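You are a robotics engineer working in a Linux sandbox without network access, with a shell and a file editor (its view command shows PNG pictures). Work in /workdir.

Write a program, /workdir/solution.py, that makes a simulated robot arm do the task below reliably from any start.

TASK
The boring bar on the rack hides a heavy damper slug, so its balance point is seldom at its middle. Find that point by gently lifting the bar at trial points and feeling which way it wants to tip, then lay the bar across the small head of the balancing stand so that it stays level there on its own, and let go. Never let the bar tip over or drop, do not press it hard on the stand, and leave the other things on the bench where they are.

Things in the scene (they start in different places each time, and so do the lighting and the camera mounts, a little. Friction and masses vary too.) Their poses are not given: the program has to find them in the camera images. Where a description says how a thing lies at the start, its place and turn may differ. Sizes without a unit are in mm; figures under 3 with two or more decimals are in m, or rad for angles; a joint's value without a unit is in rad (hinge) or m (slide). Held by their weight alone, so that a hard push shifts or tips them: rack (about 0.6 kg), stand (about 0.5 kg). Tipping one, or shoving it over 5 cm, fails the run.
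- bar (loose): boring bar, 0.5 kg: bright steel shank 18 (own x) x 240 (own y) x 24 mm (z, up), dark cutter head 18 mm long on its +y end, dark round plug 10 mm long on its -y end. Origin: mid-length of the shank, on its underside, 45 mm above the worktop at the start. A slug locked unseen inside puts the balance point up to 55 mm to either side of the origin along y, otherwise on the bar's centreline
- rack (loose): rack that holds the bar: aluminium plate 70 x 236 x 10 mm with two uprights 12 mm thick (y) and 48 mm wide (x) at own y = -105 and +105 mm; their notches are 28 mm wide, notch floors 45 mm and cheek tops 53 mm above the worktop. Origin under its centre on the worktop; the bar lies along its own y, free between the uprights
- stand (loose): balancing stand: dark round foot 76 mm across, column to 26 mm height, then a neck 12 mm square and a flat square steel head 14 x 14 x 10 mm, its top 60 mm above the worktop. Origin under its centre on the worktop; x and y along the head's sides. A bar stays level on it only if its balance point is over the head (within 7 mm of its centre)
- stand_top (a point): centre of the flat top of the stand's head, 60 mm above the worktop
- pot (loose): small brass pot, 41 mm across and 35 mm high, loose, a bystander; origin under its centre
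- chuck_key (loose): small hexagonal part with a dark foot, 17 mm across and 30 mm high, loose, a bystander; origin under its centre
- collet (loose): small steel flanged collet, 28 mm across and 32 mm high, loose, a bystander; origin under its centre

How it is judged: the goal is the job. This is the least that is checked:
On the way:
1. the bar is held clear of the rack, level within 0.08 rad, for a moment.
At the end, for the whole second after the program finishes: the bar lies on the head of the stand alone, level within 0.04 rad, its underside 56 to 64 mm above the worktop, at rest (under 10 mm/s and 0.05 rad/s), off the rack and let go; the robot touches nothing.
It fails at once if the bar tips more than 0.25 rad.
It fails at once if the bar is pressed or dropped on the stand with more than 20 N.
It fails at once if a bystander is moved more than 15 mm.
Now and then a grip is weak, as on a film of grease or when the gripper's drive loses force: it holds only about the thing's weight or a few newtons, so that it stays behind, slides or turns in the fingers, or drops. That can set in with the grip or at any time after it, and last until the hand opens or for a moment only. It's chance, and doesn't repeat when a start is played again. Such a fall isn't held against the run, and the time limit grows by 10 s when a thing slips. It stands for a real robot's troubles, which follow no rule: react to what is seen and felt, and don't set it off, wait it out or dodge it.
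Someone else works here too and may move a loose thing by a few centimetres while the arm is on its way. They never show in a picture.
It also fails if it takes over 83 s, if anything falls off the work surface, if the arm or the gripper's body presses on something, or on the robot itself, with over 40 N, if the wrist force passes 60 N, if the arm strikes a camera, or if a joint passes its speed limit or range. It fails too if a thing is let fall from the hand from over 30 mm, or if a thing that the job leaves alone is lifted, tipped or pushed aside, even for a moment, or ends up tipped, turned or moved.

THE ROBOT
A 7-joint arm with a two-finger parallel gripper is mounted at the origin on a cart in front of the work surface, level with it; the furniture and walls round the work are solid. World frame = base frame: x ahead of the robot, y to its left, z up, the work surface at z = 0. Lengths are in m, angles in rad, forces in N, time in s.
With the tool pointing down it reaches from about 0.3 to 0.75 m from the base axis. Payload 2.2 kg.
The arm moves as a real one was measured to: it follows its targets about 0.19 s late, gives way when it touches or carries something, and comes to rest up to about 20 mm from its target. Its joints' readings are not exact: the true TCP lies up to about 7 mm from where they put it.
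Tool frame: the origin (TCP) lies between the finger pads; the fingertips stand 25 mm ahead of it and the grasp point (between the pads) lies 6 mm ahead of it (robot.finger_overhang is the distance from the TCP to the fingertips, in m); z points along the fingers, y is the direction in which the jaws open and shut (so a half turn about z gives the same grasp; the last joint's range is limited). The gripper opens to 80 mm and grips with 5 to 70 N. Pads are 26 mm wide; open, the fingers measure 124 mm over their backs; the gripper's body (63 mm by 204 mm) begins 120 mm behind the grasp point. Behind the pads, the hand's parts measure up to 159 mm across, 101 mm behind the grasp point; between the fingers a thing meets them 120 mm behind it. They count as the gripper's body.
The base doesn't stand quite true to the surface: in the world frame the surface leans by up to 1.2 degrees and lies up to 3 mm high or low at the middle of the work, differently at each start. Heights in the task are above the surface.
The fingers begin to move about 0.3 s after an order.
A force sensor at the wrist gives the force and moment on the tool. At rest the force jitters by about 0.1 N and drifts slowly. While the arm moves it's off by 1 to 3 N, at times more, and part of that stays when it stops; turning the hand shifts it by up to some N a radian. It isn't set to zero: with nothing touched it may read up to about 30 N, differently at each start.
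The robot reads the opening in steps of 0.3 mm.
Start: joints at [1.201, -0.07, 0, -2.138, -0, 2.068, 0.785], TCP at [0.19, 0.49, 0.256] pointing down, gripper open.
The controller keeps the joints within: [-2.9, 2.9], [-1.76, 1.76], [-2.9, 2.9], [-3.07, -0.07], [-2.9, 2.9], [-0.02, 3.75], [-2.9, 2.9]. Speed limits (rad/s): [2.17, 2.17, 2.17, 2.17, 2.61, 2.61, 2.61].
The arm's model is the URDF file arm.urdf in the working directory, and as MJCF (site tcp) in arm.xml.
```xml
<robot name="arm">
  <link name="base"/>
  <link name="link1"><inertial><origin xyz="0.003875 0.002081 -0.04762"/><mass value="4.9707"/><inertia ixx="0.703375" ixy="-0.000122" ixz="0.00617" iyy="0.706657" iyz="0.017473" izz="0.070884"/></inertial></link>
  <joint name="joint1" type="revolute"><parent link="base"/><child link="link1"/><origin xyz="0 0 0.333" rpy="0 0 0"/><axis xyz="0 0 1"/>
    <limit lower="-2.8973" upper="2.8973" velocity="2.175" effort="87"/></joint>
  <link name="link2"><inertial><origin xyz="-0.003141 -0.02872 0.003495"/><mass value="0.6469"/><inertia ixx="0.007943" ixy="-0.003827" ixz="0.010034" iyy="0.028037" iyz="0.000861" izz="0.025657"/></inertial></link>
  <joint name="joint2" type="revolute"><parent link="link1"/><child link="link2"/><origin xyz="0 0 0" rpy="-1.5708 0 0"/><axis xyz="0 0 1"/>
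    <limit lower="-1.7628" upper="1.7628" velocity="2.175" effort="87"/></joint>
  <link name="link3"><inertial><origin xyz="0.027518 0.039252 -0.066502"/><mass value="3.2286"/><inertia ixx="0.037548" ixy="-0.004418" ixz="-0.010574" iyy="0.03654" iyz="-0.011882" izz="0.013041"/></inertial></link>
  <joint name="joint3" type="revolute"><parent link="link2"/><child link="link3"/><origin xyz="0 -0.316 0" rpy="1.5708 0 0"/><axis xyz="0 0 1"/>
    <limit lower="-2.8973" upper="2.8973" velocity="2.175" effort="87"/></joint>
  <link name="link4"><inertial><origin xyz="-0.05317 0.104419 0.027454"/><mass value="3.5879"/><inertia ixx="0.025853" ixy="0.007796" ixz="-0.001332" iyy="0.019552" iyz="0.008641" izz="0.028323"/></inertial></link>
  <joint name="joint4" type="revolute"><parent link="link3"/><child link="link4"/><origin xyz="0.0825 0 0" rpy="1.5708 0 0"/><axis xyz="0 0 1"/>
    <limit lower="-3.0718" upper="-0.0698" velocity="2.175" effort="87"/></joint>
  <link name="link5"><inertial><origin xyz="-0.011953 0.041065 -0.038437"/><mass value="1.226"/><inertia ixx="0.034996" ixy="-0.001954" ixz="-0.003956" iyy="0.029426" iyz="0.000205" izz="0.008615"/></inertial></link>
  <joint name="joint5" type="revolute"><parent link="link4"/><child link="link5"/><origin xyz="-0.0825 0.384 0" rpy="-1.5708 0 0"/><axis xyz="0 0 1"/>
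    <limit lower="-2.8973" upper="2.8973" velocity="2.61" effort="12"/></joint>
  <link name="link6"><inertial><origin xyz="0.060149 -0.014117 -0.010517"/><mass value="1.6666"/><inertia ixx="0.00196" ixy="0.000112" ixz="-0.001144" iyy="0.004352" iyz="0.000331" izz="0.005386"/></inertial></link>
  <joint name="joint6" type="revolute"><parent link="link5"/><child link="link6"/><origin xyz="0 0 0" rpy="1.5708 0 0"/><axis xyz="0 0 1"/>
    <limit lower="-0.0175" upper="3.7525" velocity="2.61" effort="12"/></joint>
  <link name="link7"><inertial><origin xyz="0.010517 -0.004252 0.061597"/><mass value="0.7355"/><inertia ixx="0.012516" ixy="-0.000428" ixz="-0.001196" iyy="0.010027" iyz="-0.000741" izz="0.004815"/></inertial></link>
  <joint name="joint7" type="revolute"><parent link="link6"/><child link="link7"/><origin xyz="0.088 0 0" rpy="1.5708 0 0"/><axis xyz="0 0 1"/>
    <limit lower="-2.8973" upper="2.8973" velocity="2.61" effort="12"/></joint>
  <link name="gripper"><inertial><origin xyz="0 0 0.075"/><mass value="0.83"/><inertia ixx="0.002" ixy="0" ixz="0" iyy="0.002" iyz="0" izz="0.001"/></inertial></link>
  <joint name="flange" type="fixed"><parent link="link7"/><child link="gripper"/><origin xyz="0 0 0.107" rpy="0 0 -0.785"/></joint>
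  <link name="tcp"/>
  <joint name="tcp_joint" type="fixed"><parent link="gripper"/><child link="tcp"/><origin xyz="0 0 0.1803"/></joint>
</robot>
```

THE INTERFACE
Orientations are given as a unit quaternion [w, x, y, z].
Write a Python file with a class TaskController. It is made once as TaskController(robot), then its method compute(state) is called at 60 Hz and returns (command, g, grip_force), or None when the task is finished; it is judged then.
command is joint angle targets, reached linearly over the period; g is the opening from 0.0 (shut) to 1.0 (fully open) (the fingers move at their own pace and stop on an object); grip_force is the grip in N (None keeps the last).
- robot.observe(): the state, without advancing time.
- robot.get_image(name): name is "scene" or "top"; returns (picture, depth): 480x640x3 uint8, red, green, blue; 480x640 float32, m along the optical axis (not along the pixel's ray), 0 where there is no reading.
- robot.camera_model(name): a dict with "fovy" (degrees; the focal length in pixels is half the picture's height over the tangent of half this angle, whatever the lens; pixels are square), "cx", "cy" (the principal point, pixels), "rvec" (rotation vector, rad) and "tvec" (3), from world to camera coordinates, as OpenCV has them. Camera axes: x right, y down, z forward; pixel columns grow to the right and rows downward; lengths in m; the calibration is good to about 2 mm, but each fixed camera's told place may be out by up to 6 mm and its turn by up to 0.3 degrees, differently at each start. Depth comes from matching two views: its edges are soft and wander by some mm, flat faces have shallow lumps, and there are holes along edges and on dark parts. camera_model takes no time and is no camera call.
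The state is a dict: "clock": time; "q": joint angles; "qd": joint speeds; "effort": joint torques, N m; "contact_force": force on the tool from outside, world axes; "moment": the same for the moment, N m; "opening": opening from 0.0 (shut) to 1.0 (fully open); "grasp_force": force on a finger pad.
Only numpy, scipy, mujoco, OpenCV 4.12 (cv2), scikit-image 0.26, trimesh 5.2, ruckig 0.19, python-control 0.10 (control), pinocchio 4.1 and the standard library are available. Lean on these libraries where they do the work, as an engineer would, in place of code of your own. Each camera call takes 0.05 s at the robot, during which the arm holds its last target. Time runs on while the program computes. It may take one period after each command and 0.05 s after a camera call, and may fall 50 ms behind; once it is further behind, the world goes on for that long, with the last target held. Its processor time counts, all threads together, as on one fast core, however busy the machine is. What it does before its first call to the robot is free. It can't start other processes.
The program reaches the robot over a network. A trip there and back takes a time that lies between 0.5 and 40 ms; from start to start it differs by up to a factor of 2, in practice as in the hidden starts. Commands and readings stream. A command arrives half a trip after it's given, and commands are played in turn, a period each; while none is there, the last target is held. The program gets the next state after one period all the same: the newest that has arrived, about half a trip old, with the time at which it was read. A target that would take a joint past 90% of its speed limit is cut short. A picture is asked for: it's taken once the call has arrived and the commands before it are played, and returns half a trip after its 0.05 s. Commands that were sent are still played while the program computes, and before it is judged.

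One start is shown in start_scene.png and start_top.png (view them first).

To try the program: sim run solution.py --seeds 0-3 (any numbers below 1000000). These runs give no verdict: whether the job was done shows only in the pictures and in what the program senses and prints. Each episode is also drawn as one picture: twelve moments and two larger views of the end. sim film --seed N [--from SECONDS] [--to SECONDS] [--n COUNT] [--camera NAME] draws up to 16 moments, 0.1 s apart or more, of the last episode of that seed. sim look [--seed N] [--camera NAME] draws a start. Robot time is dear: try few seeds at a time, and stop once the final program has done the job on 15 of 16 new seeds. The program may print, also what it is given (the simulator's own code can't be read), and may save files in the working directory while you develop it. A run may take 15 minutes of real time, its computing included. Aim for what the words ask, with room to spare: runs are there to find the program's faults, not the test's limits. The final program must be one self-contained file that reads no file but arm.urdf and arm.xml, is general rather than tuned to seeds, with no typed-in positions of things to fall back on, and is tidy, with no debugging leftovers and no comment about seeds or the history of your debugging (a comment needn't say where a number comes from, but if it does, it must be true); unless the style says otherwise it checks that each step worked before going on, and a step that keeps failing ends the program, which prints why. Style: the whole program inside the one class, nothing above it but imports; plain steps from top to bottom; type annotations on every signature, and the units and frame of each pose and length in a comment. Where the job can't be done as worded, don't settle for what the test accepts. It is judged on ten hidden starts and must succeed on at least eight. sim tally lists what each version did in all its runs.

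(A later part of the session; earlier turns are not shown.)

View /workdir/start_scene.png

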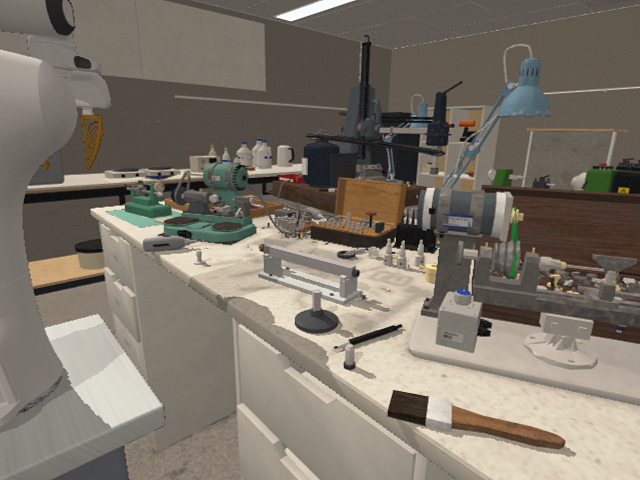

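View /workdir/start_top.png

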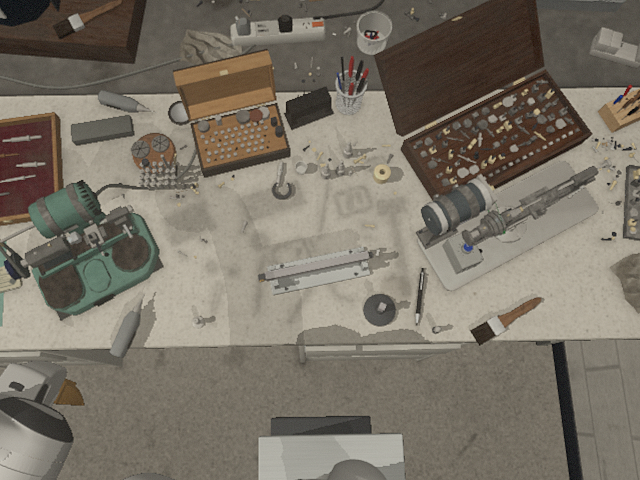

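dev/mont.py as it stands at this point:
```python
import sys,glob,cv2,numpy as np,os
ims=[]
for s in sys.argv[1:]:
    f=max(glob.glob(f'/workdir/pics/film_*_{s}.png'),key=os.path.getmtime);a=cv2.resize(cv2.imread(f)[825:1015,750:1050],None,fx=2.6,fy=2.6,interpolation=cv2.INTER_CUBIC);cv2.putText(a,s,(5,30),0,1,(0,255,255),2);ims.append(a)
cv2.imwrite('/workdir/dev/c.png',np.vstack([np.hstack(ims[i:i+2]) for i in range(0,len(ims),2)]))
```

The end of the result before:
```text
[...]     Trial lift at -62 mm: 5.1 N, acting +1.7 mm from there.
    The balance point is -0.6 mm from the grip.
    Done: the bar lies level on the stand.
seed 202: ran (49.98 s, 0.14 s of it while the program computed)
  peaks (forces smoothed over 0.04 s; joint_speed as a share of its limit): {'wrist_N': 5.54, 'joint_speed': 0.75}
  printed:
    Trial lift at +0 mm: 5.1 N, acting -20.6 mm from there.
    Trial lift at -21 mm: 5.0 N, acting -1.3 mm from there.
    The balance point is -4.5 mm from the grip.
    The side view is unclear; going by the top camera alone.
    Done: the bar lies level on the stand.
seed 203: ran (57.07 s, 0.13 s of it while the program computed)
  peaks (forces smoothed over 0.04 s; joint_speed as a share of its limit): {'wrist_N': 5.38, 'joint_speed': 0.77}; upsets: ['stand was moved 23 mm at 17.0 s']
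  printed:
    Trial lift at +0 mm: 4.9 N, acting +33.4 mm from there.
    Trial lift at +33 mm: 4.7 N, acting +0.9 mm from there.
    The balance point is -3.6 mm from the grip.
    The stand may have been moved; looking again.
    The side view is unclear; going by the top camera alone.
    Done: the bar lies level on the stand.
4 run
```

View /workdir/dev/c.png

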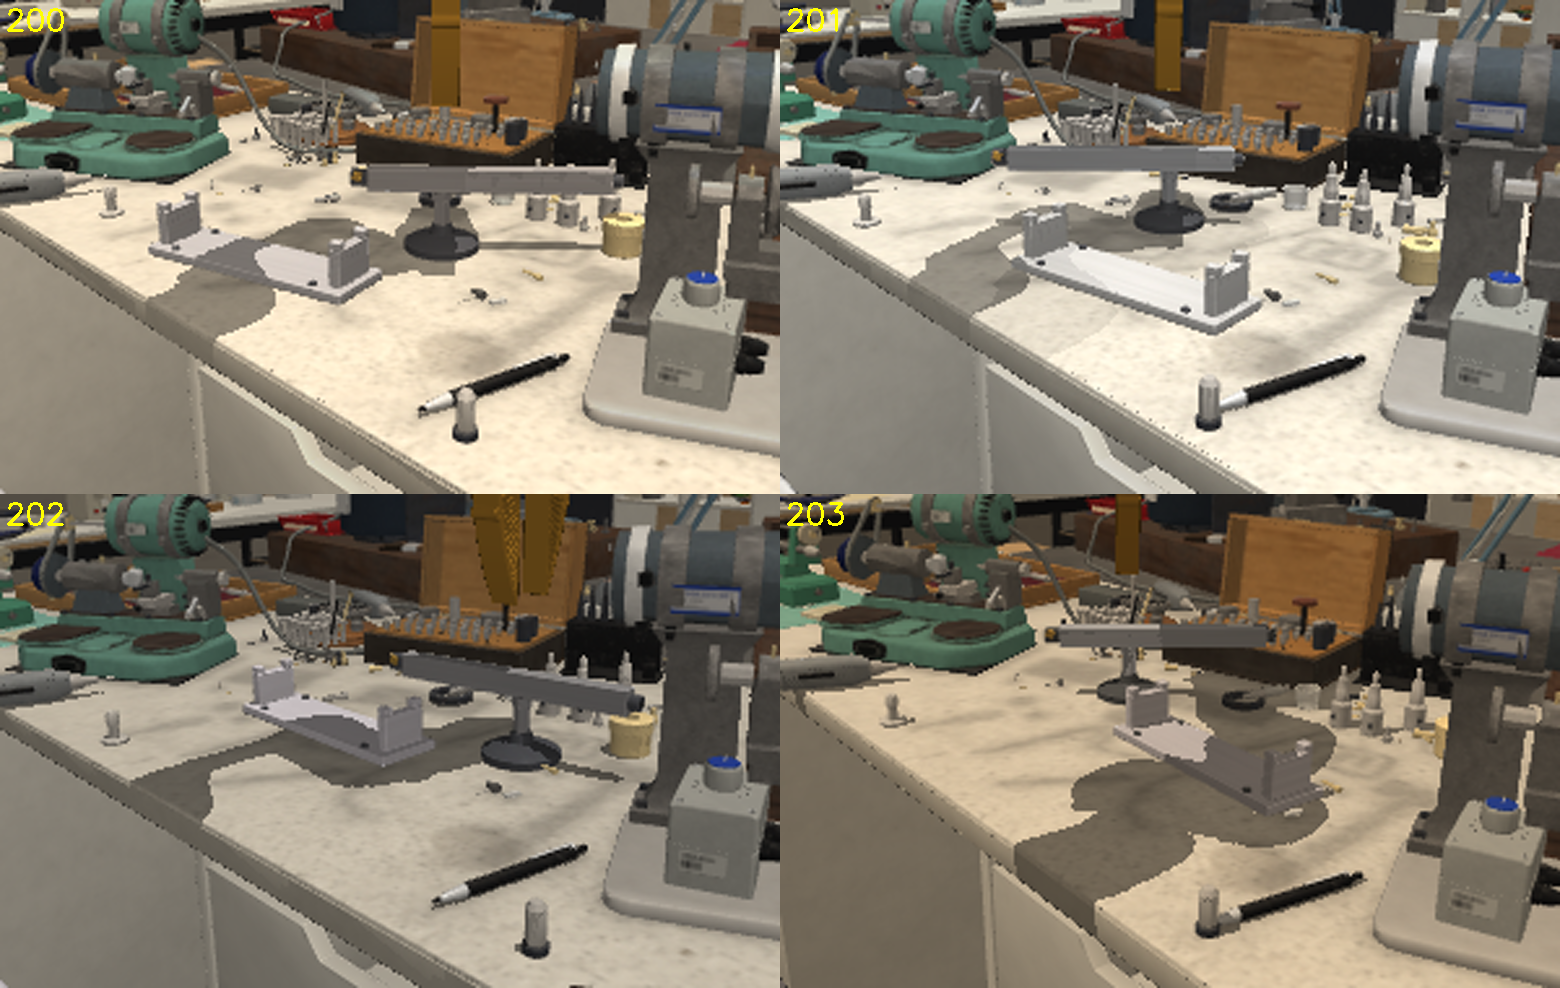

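```bash
cd /workdir; md5sum solution.py; sim run solution.py --seeds 204-207 | grep -v drawn; python dev/mont.py 204 205 206 207
```

```bash
cd /workdir; cat solution.py
```

```text
b9ac50c05ac87ef639c79f01f5b43281  solution.py
seed 204: ran (54.67 s, 0.23 s of it while the program computed)
  peaks (forces smoothed over 0.04 s; joint_speed as a share of its limit): {'wrist_N': 5.36, 'joint_speed': 0.73}
  printed:
    Trial lift at +0 mm: 4.7 N, acting -32.3 mm from there.
    Trial lift at -32 mm: 4.9 N, acting +3.6 mm from there.
    The balance point is +1.2 mm from the grip.
    Done: the bar lies level on the stand.
seed 205: stopped at 83.00 s: out of time (83.0 s, 0.16 s of it while the program computed)
  peaks (forces smoothed over 0.04 s; joint_speed as a share of its limit): {'wrist_N': 24.58, 'joint_speed': 0.76}; upsets: ['stand was moved 21 mm at 19.1 s']
  printed:
    Trial lift at +0 mm: 5.2 N, acting +32.7 mm from there.
    Trial lift at +33 mm: 5.4 N, acting +0.1 mm from there.
    The balance point is -1.6 mm from the grip.
    The stand may have been moved; looking again.
    The side view is unclear; going by the top camera alone.
    Setback at 50.1 s: the arm did not reach its target.
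    The balance point is -2.2 mm from the grip.
    The side view is unclear; going by the top camera alone.
    Setback at 71.0 s: the bar met something above the stand.
seed 206: ran (57.17 s, 0.13 s of it while the program computed)
  peaks (forces smoothed over 0.04 s; joint_speed as a share of its limit): {'wrist_N': 5.72, 'joint_speed': 0.79}; upsets: ['stand was moved 22 mm at 25.8 s']
  printed:
    Trial lift at +0 mm: 5.1 N, acting -43.8 mm from there.
    Trial lift at -44 mm: 4.8 N, acting -2.5 mm from there.
    The balance point is -5.6 mm from the grip.
    The stand may have been moved; looking again.
    Done: the bar lies level on the stand.
seed 207: ran (44.87 s, 0.14 s of it while the program computed)
  peaks (forces smoothed over 0.04 s; joint_speed as a share of its limit): {'wrist_N': 5.25, 'joint_speed': 0.75}; upsets: ['stand was moved 16 mm at 3.1 s']
  printed:
    Trial lift at +0 mm: 4.5 N, acting +2.0 mm from there.
    The balance point is +1.5 mm from the grip.
    The stand may have been moved; looking again.
    The side view is unclear; going by the top camera alone.
    Done: the bar lies level on the stand.
4 run
```

```text
from collections import deque
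from typing import Any, Callable, Generator, NamedTuple, Optional

import cv2
import mujoco
import numpy as np
from scipy import ndimage, optimize, stats
from scipy.spatial.transform import Rotation


class TaskController:
    """Finds the boring bar's balance point by feel and lays the bar on the stand.

    Units: m, rad, N, s. Everything is in the world (base) frame unless said otherwise.
    A "place" is a world [x, y], and a "height" is measured up from the worktop.
    A "pose" is [x, y, height, yaw, pitch] of the point between the fingertips: yaw is the
    heading of the tool's x axis, along which the held bar lies, and pitch is how far that
    axis rises from the worktop. The bar's "right end" is the one opposite to its heading.
    """

    class Setback(Exception):
        """A step did not work; the message says why."""

    class Bar(NamedTuple):
        centre: np.ndarray  # m, place of mid-length
        underside: float  # m, height at mid-length
        yaw: float  # rad, heading of the long axis
        pitch: float  # rad, rise of the long axis

    Steps = Generator[None, None, Any]  # each yield lasts one control period
    DT = 1 / 60  # s

    # The things: sizes and heights in m, weight in N.
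    BAR_LENGTH, BAR_WIDTH, BAR_HEIGHT, BAR_WEIGHT = 0.268, 0.018, 0.024, 4.9
    NOTCH_HEIGHT, STAND_HEIGHT, FOOT_RADIUS = 0.045, 0.060, 0.038

    # Handling.
    JAW_SPAN, OPEN_GAP = 0.080, 0.052  # m between the pads: widest, and to go round the bar
    GRIP_FORCE = 50.0  # N
    TIP_MARGIN = 0.005  # m, fingertips above the bar's underside, so that they miss the head
    TRIAL_LIFT = 0.011  # m, just clear of the rack's cheeks
    CARRY_HEIGHT = 0.088  # m, of the fingertips
    BALANCED = 0.008  # m, a grip this near to the balance point is good for carrying
    SKEWED = 0.12  # rad, a bar turned this far in the fingers is gripped afresh
    SHOW_YAWS = (1.55, 2.70)  # rad, the two headings at which the bar is weighed and pictured

    # The arm's impedance (per joint, and Cartesian at the flange), friction and delay,
    # estimated from logged motion.
    JOINT_STIFFNESS = np.diag([40.0, 30, 50, 25, 35, 25, 10])  # N m/rad
    JOINT_DAMPING = np.diag([4.0, 6, 5, 5, 3, 2, 1])  # N m s/rad
    FLANGE_STIFFNESS = np.diag([400.0, 400, 400, 15, 15, 15])  # N/m, N m/rad
    FLANGE_DAMPING = np.diag([37.0, 37, 37, 2, 2, 2])  # N s/m, N m s/rad
    FRICTION = np.array([0.97, 1.2, 0.78, 1.0, 0.75, 0.74, 0.54])  # N m
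    DELAY = 9  # periods

    # Overhead maps cover the arm's reach: rows run along world x, columns along world y.
    MAP_CORNER, MAP_CELL, MAP_SHAPE = np.array([0.25, -0.45]), 0.003, (200, 340)  # m, m, cells
    REACH = 0.76  # m from the base axis

    def __init__(self, robot: Any) -> None:
        self.model = mujoco.MjModel.from_xml_path("arm.xml")
        self.data = mujoco.MjData(self.model)
        self.robot = robot
        self.cameras = {name: self._camera(name) for name in ("top", "scene")}
        self.state = robot.observe()

        # What is known of the bench.
        self.slope, self.level = np.zeros(2), 0.0  # the worktop is z = slope . place + level (m)
        self.worktop_as_seen: dict[str, np.ndarray] = {}  # per camera: its own slope and level
        self.bench_grey: np.ndarray  # the top picture without the arm
        self.bench_heights: np.ndarray  # m, the map made from it
        self.bar: TaskController.Bar  # where it was last seen lying
        self.stand: np.ndarray  # m, place of the head as the top camera sees it
        self.landmarks: dict[str, np.ndarray] = {}  # m, see _landmark
        self.spots_used: list[np.ndarray] = []  # m, places at which the bar has been turned
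        self.shank_end = np.zeros(2)  # m, the held shank's right end from the tool axis: along, across
        self.sunk, self.droop = 0.0, 0.0  # m, rad: how it has slid and turned in the fingers
        self.camera_error = np.zeros(2)  # m, the hand's place as seen from the top less as read

        # What is known by feel.
        self.empty_force = 0.0  # N, z reading with nothing in the hand
        self.empty_moments = np.zeros((2, 2))  # N m, xy readings likewise, per showing heading
        self.turns = 1  # how often the held bar is turned
        self.weight = self.BAR_WEIGHT  # N
        self.balance = 0.0  # m, the grip's offset from the bar's mid-length, along its heading
        self.lever = 0.0  # m, the balance point's offset from the grip, likewise
        self.recent_forces = deque([self.state["contact_force"][2]] * 5, 5)  # N, z readings

        # Motion.
        self.target = self.aside = self._pose()  # poses: wanted now, and out of the cameras' way
        self.gap = self.JAW_SPAN  # m, ordered between the pads
        self.load = 0.0  # N, weight in the hand for which the servo allows
        self.frozen = False  # the last command is repeated, so that the arm stands quite still
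        self.command = self.q_ref = np.array(self.state["q"])  # rad
        self.qd_ref = np.zeros(7)  # rad/s
        self.recent_refs = deque([self.q_ref] * self.DELAY, self.DELAY)
        self.bias_torque = np.zeros(7)  # N m, integral action
        self.steps = self._job()

    def compute(self, state: dict) -> Optional[tuple[np.ndarray, float, float]]:
        self.state = state
        self.recent_forces.append(state["contact_force"][2])
        try:
            next(self.steps)
        except StopIteration:
            print("Done: the bar lies level on the stand.")
            return None
        except self.Setback as why:
            print(f"Giving up: {why}.")
            return None
        self._servo()
        return self.command, self.gap / self.JAW_SPAN, self.GRIP_FORCE

    # ------------------------------------------------------------------ the job

    def _job(self) -> Steps:
        self._find_worktop()
        self.target = self.aside = self._pose()
        self._survey()
        yield from self._touch_worktop()
        yield from self._weigh_empty_hand()
        for attempt in range(5):
            try:
                if attempt > 0:
                    yield from self._recover()
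                if not self._holding():
                    if self._bar_rests_on_stand():
                        return
                    yield from self._reach_bar()
                    yield from self._grip_at_balance_point()
                yield from self._locate_balance_point()
                yield from self._bring_over_stand()
                yield from self._lay_on_stand()
                yield from self._let_go()
                return
            except self.Setback as why:
                print(f"Setback at {self.state['clock']:.1f} s: {why}.")
        raise self.Setback("five attempts failed")

    def _touch_worktop(self) -> Steps:
        """Cameras and joint readings disagree by some mm, so the worktop's level is felt."""
        spot = self._free_spot()
        self.gap = 0.030
        yield from self._move([*spot, 0.10, self.SHOW_YAWS[1], 0])
        yield from self._move([*spot, 0.022, self.SHOW_YAWS[1], 0])
        yield from self._wait(0.3)
        if not (yield from self._descend(lowest=-0.022, speed=0.012, force=2.5)):
            raise self.Setback("the worktop was not felt")
        self.level += self._pose()[2]
        yield from self._stay()
        yield from self._rise(self.CARRY_HEIGHT)

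    def _weigh_empty_hand(self) -> Steps:
        """Notes the moment at the two showing headings without the bar.

        Each move leaves a small error in the reading. If the repeats scatter, the turn with
        the bar will be made twice as well.
        """
        moments = np.zeros((2, 2, 2))  # N m: repeat, heading, xy
        for repeat in (0, 1):
            for side in (1, 0):
                yield from self._move([*self.target[:3], self.SHOW_YAWS[side], 0])
                yield from self._settle()
                _, moments[repeat, side] = yield from self._feel()
        self.empty_moments = moments.mean(axis=0)
        self.turns = 2 if np.sqrt(np.mean((moments[0] - moments[1]) ** 2)) > 0.0045 else 1

    def _reach_bar(self) -> Steps:
        """Ends with the open fingers just above the bar, having made sure it is still there."""
        self.gap = self.OPEN_GAP
        for _ in range(4):
            if not self._has_moved("bar"):
                pose = self._grip_pose()
                pose[2] = max(pose[2] + 0.045, self.CARRY_HEIGHT + 0.01)
                yield from self._move(pose)
                yield from self._wait(0.2)
                if not self._has_moved("bar"):
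                    return
            print("The bar has been moved; looking again.")
            yield from self._step_aside_and_survey()
        raise self.Setback("the bar keeps moving")

    def _grip_at_balance_point(self) -> Steps:
        """Lifts the bar a little at trial points until it no longer wants to tip."""
        for _ in range(5):
            if (yield from self._move(self._grip_pose(), stop=self._bump_guard(), speed=0.12)):
                raise self.Setback("the fingers met something on their way to the bar")
            yield from self._settle()
            self.empty_force, empty_moment = yield from self._feel()
            yield from self._centre_and_grip()
            first_gap = self._gap()
            rest = self.target.copy()
            yield from self._move(rest + [0, 0, self.TRIAL_LIFT, 0, 0], load=self.BAR_WEIGHT)
            yield from self._wait(0.5)
            force, moment = yield from self._feel()
            slid = self._gap() < first_gap - 0.002  # the pads close as it nears their tips
            if self.empty_force - force > 0.75 * self.BAR_WEIGHT and self._gripping_firmly() and not slid:
                self.weight = self.empty_force - force
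                lever = self._lever(moment - empty_moment) @ self._heading(rest[3])
                print(f"Trial lift at {self.balance * 1e3:+.0f} mm: {self.weight:.1f} N, "
                      f"acting {lever * 1e3:+.1f} mm from there.")
                if abs(lever) < self.BALANCED:
                    return
                self.balance = float(np.clip(self.balance + lever, -0.075, 0.075))
            else:
                print(f"Trial lift at {self.balance * 1e3:+.0f} mm: the grip gave way.")
            yield from self._descend(lowest=rest[2] - 0.004, speed=0.012, force=1.5)
            yield from self._unload()
            yield from self._open(0.040)
        raise self.Setback("no trial lift came out balanced")

    def _centre_and_grip(self) -> Steps:
        """Closes most of the way, steps towards whichever pad met the bar, and then grips."""
        along, across = self._axes(self.target[3])
        untouched = self.state["moment"][:2] @ along
        self.frozen, self.gap = True, self.BAR_WIDTH + 0.007
        offset = 0.0  # m, of the bar to the left of the tool axis
        for _ in range(90):
            yield
            push = self.state["moment"][:2] @ along - untouched
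            if offset == 0.0 and abs(push) > 0.08:
                offset = np.sign(push) * (self._gap() - self.BAR_WIDTH) / 2
            if self._gap() < self.gap + 0.001:
                break
        if offset != 0.0:
            self.bar = self.bar._replace(centre=self.bar.centre + offset * across)
            yield from self._move(self._grip_pose())
        self.gap = 0.0
        for _ in range(60):
            yield
            if self.state["grasp_force"] > 0.8 * self.GRIP_FORCE:
                break
        yield from self._wait(0.15)
        gap = self._gap()
        if not self.BAR_WIDTH - 0.007 < gap < self.BAR_HEIGHT + 0.001:
            yield from self._open(self.OPEN_GAP)
            raise self.Setback(f"the jaws closed to {gap * 1e3:.0f} mm, not on the bar")
        if gap > self.BAR_WIDTH + 0.002:
            print("The bar has rolled onto its side; it will be balanced that way up.")

    def _locate_balance_point(self) -> Steps:
        """Turns the held bar over free bench, weighing and picturing it before and after.

        The change of moment gives the balance point's lever about the tool axis, free of the
        sensor's bias and the base's lean. The swing of the bar's end gives the place of the
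        tool axis as the top camera sees it, which is the camera that located the stand.
        """
        yield from self._carry([*self.target[:2], self.CARRY_HEIGHT, self.target[3], 0])
        reach = self.BAR_LENGTH / 2 + self.balance  # m, from the tool axis to the right end
        spot = self._free_spot(reach)
        self.spots_used.append(spot)
        terms, readings = [], []  # xy vectors as complex numbers, so that a product turns them
        for side in (0, 1) * self.turns:
            yield from self._carry([*spot, self.CARRY_HEIGHT, self.SHOW_YAWS[side], 0])
            yield from self._settle()
            _, moment = yield from self._feel()
            if not self._gripping_firmly():
                raise self.Setback("the grip has given way")
            pose = self._pose()
            terms.append([np.exp(1j * pose[3]), 1])  # a part turning with the hand, a part fixed
            seen = self._find_bar_end(pose, pose[:2] - (reach - 0.012) * self._heading(pose[3]), 0.030)
            readings.append([complex(*self._lever(moment - self.empty_moments[side])),
                             complex(*(seen - pose[:2]))])
        self.sunk, self.droop = self._bar_in_fingers()
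        if abs(self.droop) > self.SKEWED:
            raise self.Setback("the bar has turned in the fingers")
        (lever, end), (_, error) = np.linalg.lstsq(terms, readings, rcond=None)[0]
        if abs(lever.imag) > 0.007 or abs(end.imag) > 0.004 or abs(error) > 0.025:
            raise self.Setback("the readings before and after turning the bar disagree")
        self.lever = lever.real
        self.shank_end = np.array([end.real, end.imag])
        self.camera_error = np.array([error.real, error.imag])
        print(f"The balance point is {self.lever * 1e3:+.1f} mm from the grip.")

    def _bring_over_stand(self) -> Steps:
        """Ends with the balance point above the head, having made sure the stand is still there."""
        spot = self.target.copy()
        if self._has_moved("stand") or np.isnan(self.landmarks["stand"]).any():
            yield from self._look_for_stand(spot)
        yield from self._update_camera_error(spot[:2])
        for _ in range(3):
            yaw = self._placing_yaw()
            place = self.stand - self.camera_error - self.lever * self._heading(yaw)
            yield from self._carry([*place, self.CARRY_HEIGHT, yaw, 0])
            yield from self._wait(0.3)
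            if not self._has_moved("stand"):
                return
            yield from self._look_for_stand(spot)
        raise self.Setback("the stand keeps moving")

    def _update_camera_error(self, spot: np.ndarray) -> Steps:
        """The camera's error was found at the place spot and drifts by some mm across the bench,
< truncated lines 293-766 >
...aximum(count, 1))[tuple(nearest)]
        return np.where(distance < 5, heights, -0.02).astype(np.float32)

    def _find_worktop(self) -> None:
        """Fits a plane to each camera's points; their mean is the first guess of the worktop."""
        for name in self.cameras:
            points = self._picture(name)[1]
            points = points[np.abs(points[:, 2]) < 0.035][::3].astype(float)
            terms = np.c_[points[:, :2], np.ones(len(points))]
            misfit = points[:, 2] - np.median(points[:, 2])
            for limit in (0.012, 0.008, 0.006, 0.005, 0.005):
                flat = np.abs(misfit) < limit
                plane = np.linalg.lstsq(terms[flat], points[flat, 2], rcond=None)[0]
                misfit = points[:, 2] - terms @ plane
            self.worktop_as_seen[name] = plane
        mean = np.mean(list(self.worktop_as_seen.values()), axis=0)
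        self.slope, self.level = mean[:2], mean[2]

    # ------------------------------------------------------------------ seeing: from above

    def _survey(self) -> None:
        """Locates the bar and the stand, with up to three pictures; the arm must be aside."""
        for tries_left in (2, 1, 0):
            colour, points = self._picture("top")
            self.bench_grey, self.bench_heights = colour.mean(axis=2), self._height_map(points)
            try:
                self.bar = self._find_bar(points)
                self.landmarks["bar"] = self._landmark("bar")
                self._note_stand(colour, points)
                return
            except self.Setback:
                if not tries_left:
                    raise

    def _note_stand(self, colour: np.ndarray, points: np.ndarray) -> None:
        self.stand = self._find_stand(colour.mean(axis=2), self._height_map(points))
        self.landmarks["stand"] = self._landmark("stand")

    def _find_ridge(self) -> tuple[np.ndarray, float]:
        """Rough place and heading (rad) of the best bar-long, narrow ridge in the height map."""
        heights = np.clip(cv2.GaussianBlur(self.bench_heights, (0, 0), 1), 0, 0.11)
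        disc = cv2.getStructuringElement(cv2.MORPH_ELLIPSE, (13, 13))
        ridges = np.minimum(cv2.morphologyEx(heights, cv2.MORPH_TOPHAT, disc), 0.025)
        places = self._map_places()
        ridges[np.linalg.norm(places, axis=2) > self.REACH] = 0
        half, candidates = int(self.BAR_LENGTH / 2 / self.MAP_CELL), []
        for yaw in 0.2 + np.linspace(0, np.pi, 60, endpoint=False):
            rows, columns = np.rint(half * self._heading(yaw)).astype(int)
            line = np.zeros((2 * half + 1, 2 * half + 1), np.float32)
            cv2.line(line, (half - columns, half - rows), (half + columns, half + rows), 1.0)
            score = cv2.filter2D(ridges, -1, line / line.sum(), borderType=cv2.BORDER_CONSTANT)
            candidates.append((score.max(), yaw, places.reshape(-1, 2)[score.argmax()]))
        score, yaw, centre = max(candidates)
        if score < 0.009:
            raise self.Setback("the bar is not to be seen")
        return centre, yaw

    def _find_bar(self, points: np.ndarray) -> Bar:
        """The bar as it lies, on the rack or where it has fallen, from the top camera's points."""
        centre, yaw = self._find_ridge()
        for _ in range(3):
            along, across = self._axes(yaw) @ (points[:, :2] - centre).T
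            crest = (np.abs(along) < 0.10) & (np.abs(across) < 0.005)
            if crest.sum() < 50:
                raise self.Setback("the bar is not seen clearly")
            rise, top = np.polyfit(along[crest], points[crest, 2], 1)
            upper = (np.abs(points[:, 2] - top - rise * along) < 0.010) & (points[:, 2] > 0.010)
            upper &= (np.abs(across) < 0.016) & (np.abs(along) < 0.155)
            body = upper & (np.abs(along) < 0.12)
            if body.sum() < 50:
                raise self.Setback("the bar is not seen clearly")
            skew, side = np.polyfit(along[body], across[body], 1)
            middle = np.percentile(along[upper], [1, 99]).mean()
            centre, yaw = centre + [middle, side] @ self._axes(yaw), yaw + skew
        top += 0.008  # the soft edges of so narrow a face read low
        edge = self._top_edge(centre, yaw, top, rise, np.arange(-0.11, 0.10, 0.01))
        top, pitch = (top, rise) if edge is None else edge
        underside = max(top - self.BAR_HEIGHT, 0.0)
        for support in (0.0, self.NOTCH_HEIGHT):
            if -0.010 < underside - support < 0.005 and abs(pitch) < 0.06:
                underside, pitch = support, 0.0
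        return self.Bar(centre, underside, yaw, pitch)

    def _find_stand(self, grey: np.ndarray, heights: np.ndarray) -> np.ndarray:
        """The place of the stand's head, from its foot: a low, dark disc with a raised centre."""
        places, rim_height = self._map_places(), 0.003  # m
        shade = np.log(self._sample("top", grey, places, rim_height) + 1)
        radius = np.hypot(*(np.indices((33, 33)) - 16)) * self.MAP_CELL

        def ring_mean(chart: np.ndarray, inner: float, outer: float) -> np.ndarray:
            ring = ((radius >= inner) & (radius < outer)).astype(np.float32)
            return cv2.filter2D(chart, -1, ring / ring.sum())

        contrast = ring_mean(shade, 0.040, 0.047) - ring_mean(shade, 0.026, 0.036)
        low = ring_mean(np.clip(heights, 0, 0.04), 0.028, 0.040) < 0.022
        raised = ring_mean(heights, 0, 0.010) > 0.015
        contrast *= low & raised & (np.linalg.norm(places, axis=2) < self.REACH)
        if contrast.max() < 0.3:
            raise self.Setback("the stand is not to be seen")
        centre = places.reshape(-1, 2)[contrast.argmax()]

        def off_circle(middle: np.ndarray, rim: np.ndarray) -> np.ndarray:
            return np.linalg.norm(rim - middle, axis=1) - self.FOOT_RADIUS

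        spokes = self._heading(np.linspace(0, 2 * np.pi, 72, endpoint=False))
        radii = self.FOOT_RADIUS + np.arange(-0.008, 0.008, 0.0002)
        for _ in range(2):
            profiles = self._sample("top", grey, centre + spokes[:, None] * radii[:, None], rim_height)
            steps = ndimage.gaussian_filter1d(np.sqrt(profiles), 5, axis=1, order=1)
            fit = optimize.least_squares(off_circle, centre, loss="cauchy", f_scale=0.0007,
                                         args=(centre + spokes * radii[steps.argmax(axis=1), None],))
            centre = fit.x
        if np.mean(np.abs(fit.fun) < 0.0015) < 0.55:
            raise self.Setback("the stand's foot is not seen clearly")
        return centre + self.STAND_HEIGHT * self._worktop_axes()[:2, 2]

    def _find_bar_end(self, pose: np.ndarray, guess: np.ndarray, radius: float) -> np.ndarray:
        """The place, as the top camera sees it, of the right end of the shank held at pose.

        An outline of the end (top face, dark plug, sides, background) is slid over the picture,
        within radius (m) of guess, to where these regions, each of one shade, explain it best.
        """
        height, step = pose[2] - self.TIP_MARGIN + self.BAR_HEIGHT, 0.0005  # m: top face, cell
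        axes, anchor = self._axes(pose[3]), np.array([34, 40])  # the end's cell in the outline
        grid = (np.dstack(np.indices((161, 161))) - 80) * step  # m, along and across the bar
        grey = self._picture("top")[0].mean(axis=2)
        patch = np.log(self._sample("top", grey, guess + grid @ axes, height) + 1)
        sight = self.cameras["top"]["position"] - self._point(guess, height)
        parallax = axes @ sight[:2] / sight[2]  # shift per m below the top face

        def outline(corners: list) -> np.ndarray:
            """Mask of a convex solid given by its corners: along, across, below the top (m)."""
            solid = np.array(corners)
            cells = (solid[:, :2] + solid[:, 2:] * parallax) / step + anchor
            hull = cv2.convexHull(np.rint(cells[:, ::-1] * 16).astype(np.int32))
            return cv2.fillConvexPoly(np.zeros((59, 81), np.float32), hull, 1.0, shift=4) > 0

        def sliding_mean(values: np.ndarray, mask: np.ndarray) -> np.ndarray:
            return cv2.matchTemplate(values, (mask / mask.sum()).astype(np.float32), cv2.TM_CCORR)

        face = [(a, side * (self.BAR_WIDTH - step) / 2, 0) for a in (step / 2, 0.03) for side in (-1, 1)]
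        top = outline(face)
        shank = outline(face + [(a, c, self.BAR_HEIGHT) for a, c, _ in face])
        plug = outline([(a, 0.0075 * np.cos(t), self.BAR_HEIGHT / 2 + 0.0075 * np.sin(t))
                        for a in (-0.0095, 0) for t in np.arange(0, 2 * np.pi, 0.4)]) & ~top
        whole = ndimage.binary_dilation(plug | shank, iterations=9)
        regions = [top, plug, shank & ~top & ~plug, whole & ~shank & ~plug]
        means, mean = [sliding_mean(patch, region) for region in regions], sliding_mean(patch, whole)
        explained = sum((m - mean) ** 2 * region.sum() for m, region in zip(means, regions)) / whole.sum()
        spread = sliding_mean(patch ** 2, whole) - mean ** 2
        fit = explained / (spread + 0.003) * (means[1] < np.minimum(means[0], means[3]) - 0.1)
        shifts = grid[anchor[0]:, anchor[1]:][:fit.shape[0], :fit.shape[1]]
        fit *= np.linalg.norm(shifts, axis=2) < radius
        shift = shifts.reshape(-1, 2)[fit.argmax()]
        if fit.max() < 0.4 or np.linalg.norm(shift) > radius - 2 * step:
            raise self.Setback("the held bar's end is not seen clearly")
        return guess + shift @ axes

    # ------------------------------------------------------------------ seeing: from the side

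    def _top_edge(self, place: np.ndarray, yaw: float, height: float, pitch: float,
                  stations: np.ndarray) -> Optional[tuple[float, float]]:
        """The bar's top as the scene camera sees it: its height (m) at place, and its pitch (rad).

        It is sought about the given height and pitch, at stations (m) from place along yaw.
        """
        points = self._picture("scene")[1]
        along, across = self._axes(yaw) @ (points[:, :2] - place).T
        band = 0.028 + 0.15 * np.abs(along)  # m
        near = (np.abs(across) < 0.022) & (np.abs(points[:, 2] - height - along * pitch) < band)
        slices = [(s, points[near & (np.abs(along - s) < 0.006), 2]) for s in stations]
        edge = np.array([(s, np.percentile(heights, 95)) for s, heights in slices if len(heights) > 8])
        if len(edge) < 7 or np.ptp(edge[:, 0]) < 0.09:
            return None
        rise, top = stats.theilslopes(edge[:, 1], edge[:, 0], method="joint")[:2]
        return top + 0.002, np.arctan(rise)  # the soft edge reads low

    def _stations(self) -> np.ndarray:
        """Distances (m) along the bar from the grip, leaving out those near the fingers."""
        stations = np.arange(-0.11, 0.11, 0.01) - self.balance
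        return stations[np.abs(stations) > 0.035]

    def _bar_in_fingers(self) -> tuple[float, float]:
        """How far the held bar has sunk (m) and turned (rad, rising along the tool's x)."""
        pose = self._pose()
        top, pitch = pose[2] - self.TIP_MARGIN + self.BAR_HEIGHT, pose[4]
        for _ in range(3):  # a steep bar runs out of the band searched, so search again along it
            edge = self._top_edge(pose[:2], pose[3], top, pitch, self._stations())
            if edge is None:
                raise self.Setback("too little of the held bar is seen")
            change, pitch = edge[1] - pitch, edge[1]
            if abs(change) < 0.08:
                break
        return max(top - edge[0], 0.0), pitch - pose[4]

    def _miss_seen_from_side(self) -> np.ndarray:
        """By how much (m, xy) the hand's target misses the head, across the scene camera's view.

        The near fingertip is found by its colour against the grey bar, and the stand's neck as a
        pair of upright edges. If either is unclear, the miss is taken to be zero.
        """
        colour, pose = self._picture("scene")[0], self._pose()
        left, step = self._axes(self._sight_yaw())[1], 0.0005
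        offsets = np.arange(-90, 91) * step  # m, to the left of the stand in the view

        def profile(bottom: float, top: float) -> np.ndarray:
            """Mean colour at each offset, between two heights (m) over the stand."""
            heights, across = np.meshgrid(np.linspace(bottom, top, 12), offsets)
            upright = (heights[..., None] - self.STAND_HEIGHT) * self._worktop_axes()[:2, 2]
            places = self.stand + across[..., None] * left + upright
            return np.stack([self._sample("scene", channel, places, heights).mean(axis=1)
                             for channel in cv2.split(colour)], axis=1)

        red, _, blue = profile(pose[2] + 0.002, pose[2] + 0.009).T
        orange = red - blue > (np.max(red - blue) + np.percentile(red - blue, 20)) / 2
        shades = np.log(profile(0.032, 0.056) + 10)
        edges = np.linalg.norm(ndimage.gaussian_filter1d(shades, 2, axis=0, order=1), axis=1)
        middles = np.arange(55, 126)
        paired = np.max([edges[middles - half] * edges[middles + half] for half in range(11, 20)], axis=0)
        neck = middles[paired.argmax()]
        rival = paired[np.abs(middles - neck) > 9].max()
        if paired.max() < 2 * rival or not 0.020 < orange.sum() * step < 0.036:
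            print("The side view is unclear; going by the top camera alone.")
            return np.zeros(2)
        to_balance_point = [self.lever, -self.BAR_WIDTH / 2 - 0.002] @ self._axes(pose[3])  # m, xy
        to_target = self.target[:2] - pose[:2]
        return (offsets[orange].mean() + (to_balance_point + to_target) @ left - offsets[neck]) * left

    def _landmark(self, thing: str) -> np.ndarray:
        """A few lengths (m) that fix a thing in the scene camera's depth, relative to where it
        was located; NaN if it does not show there."""
        points = self._picture("scene")[1]
        if thing == "stand":
            neck = points[np.abs(points[:, 2] - 0.043) < 0.015, :2] - self.stand
            neck = neck[np.linalg.norm(neck, axis=1) < 0.028]
            return np.median(neck, axis=0) if len(neck) > 6 else np.full(2, np.nan)
        along, across = self._axes(self.bar.yaw) @ (points[:, :2] - self.bar.centre).T
        above = points[:, 2] - self.bar.underside - along * self.bar.pitch
        body = (np.abs(along) < 0.17) & (np.abs(across) < 0.035) & (np.abs(above - 0.019) < 0.008)
        halves = [across[body & (np.abs(along - middle) < 0.05)] for middle in (-0.06, 0.06)]
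        if min(map(len, halves)) < 20:
            return np.full(3, np.nan)
        return np.array([np.percentile(along[body], 3), *map(np.median, halves)])

    def _has_moved(self, thing: str) -> bool:
        """True if, in two pictures running, a thing's landmark differs from the one noted."""
        return not any(np.allclose(self._landmark(thing), self.landmarks[thing], atol=0.007, equal_nan=True)
                       for _ in range(2))
```

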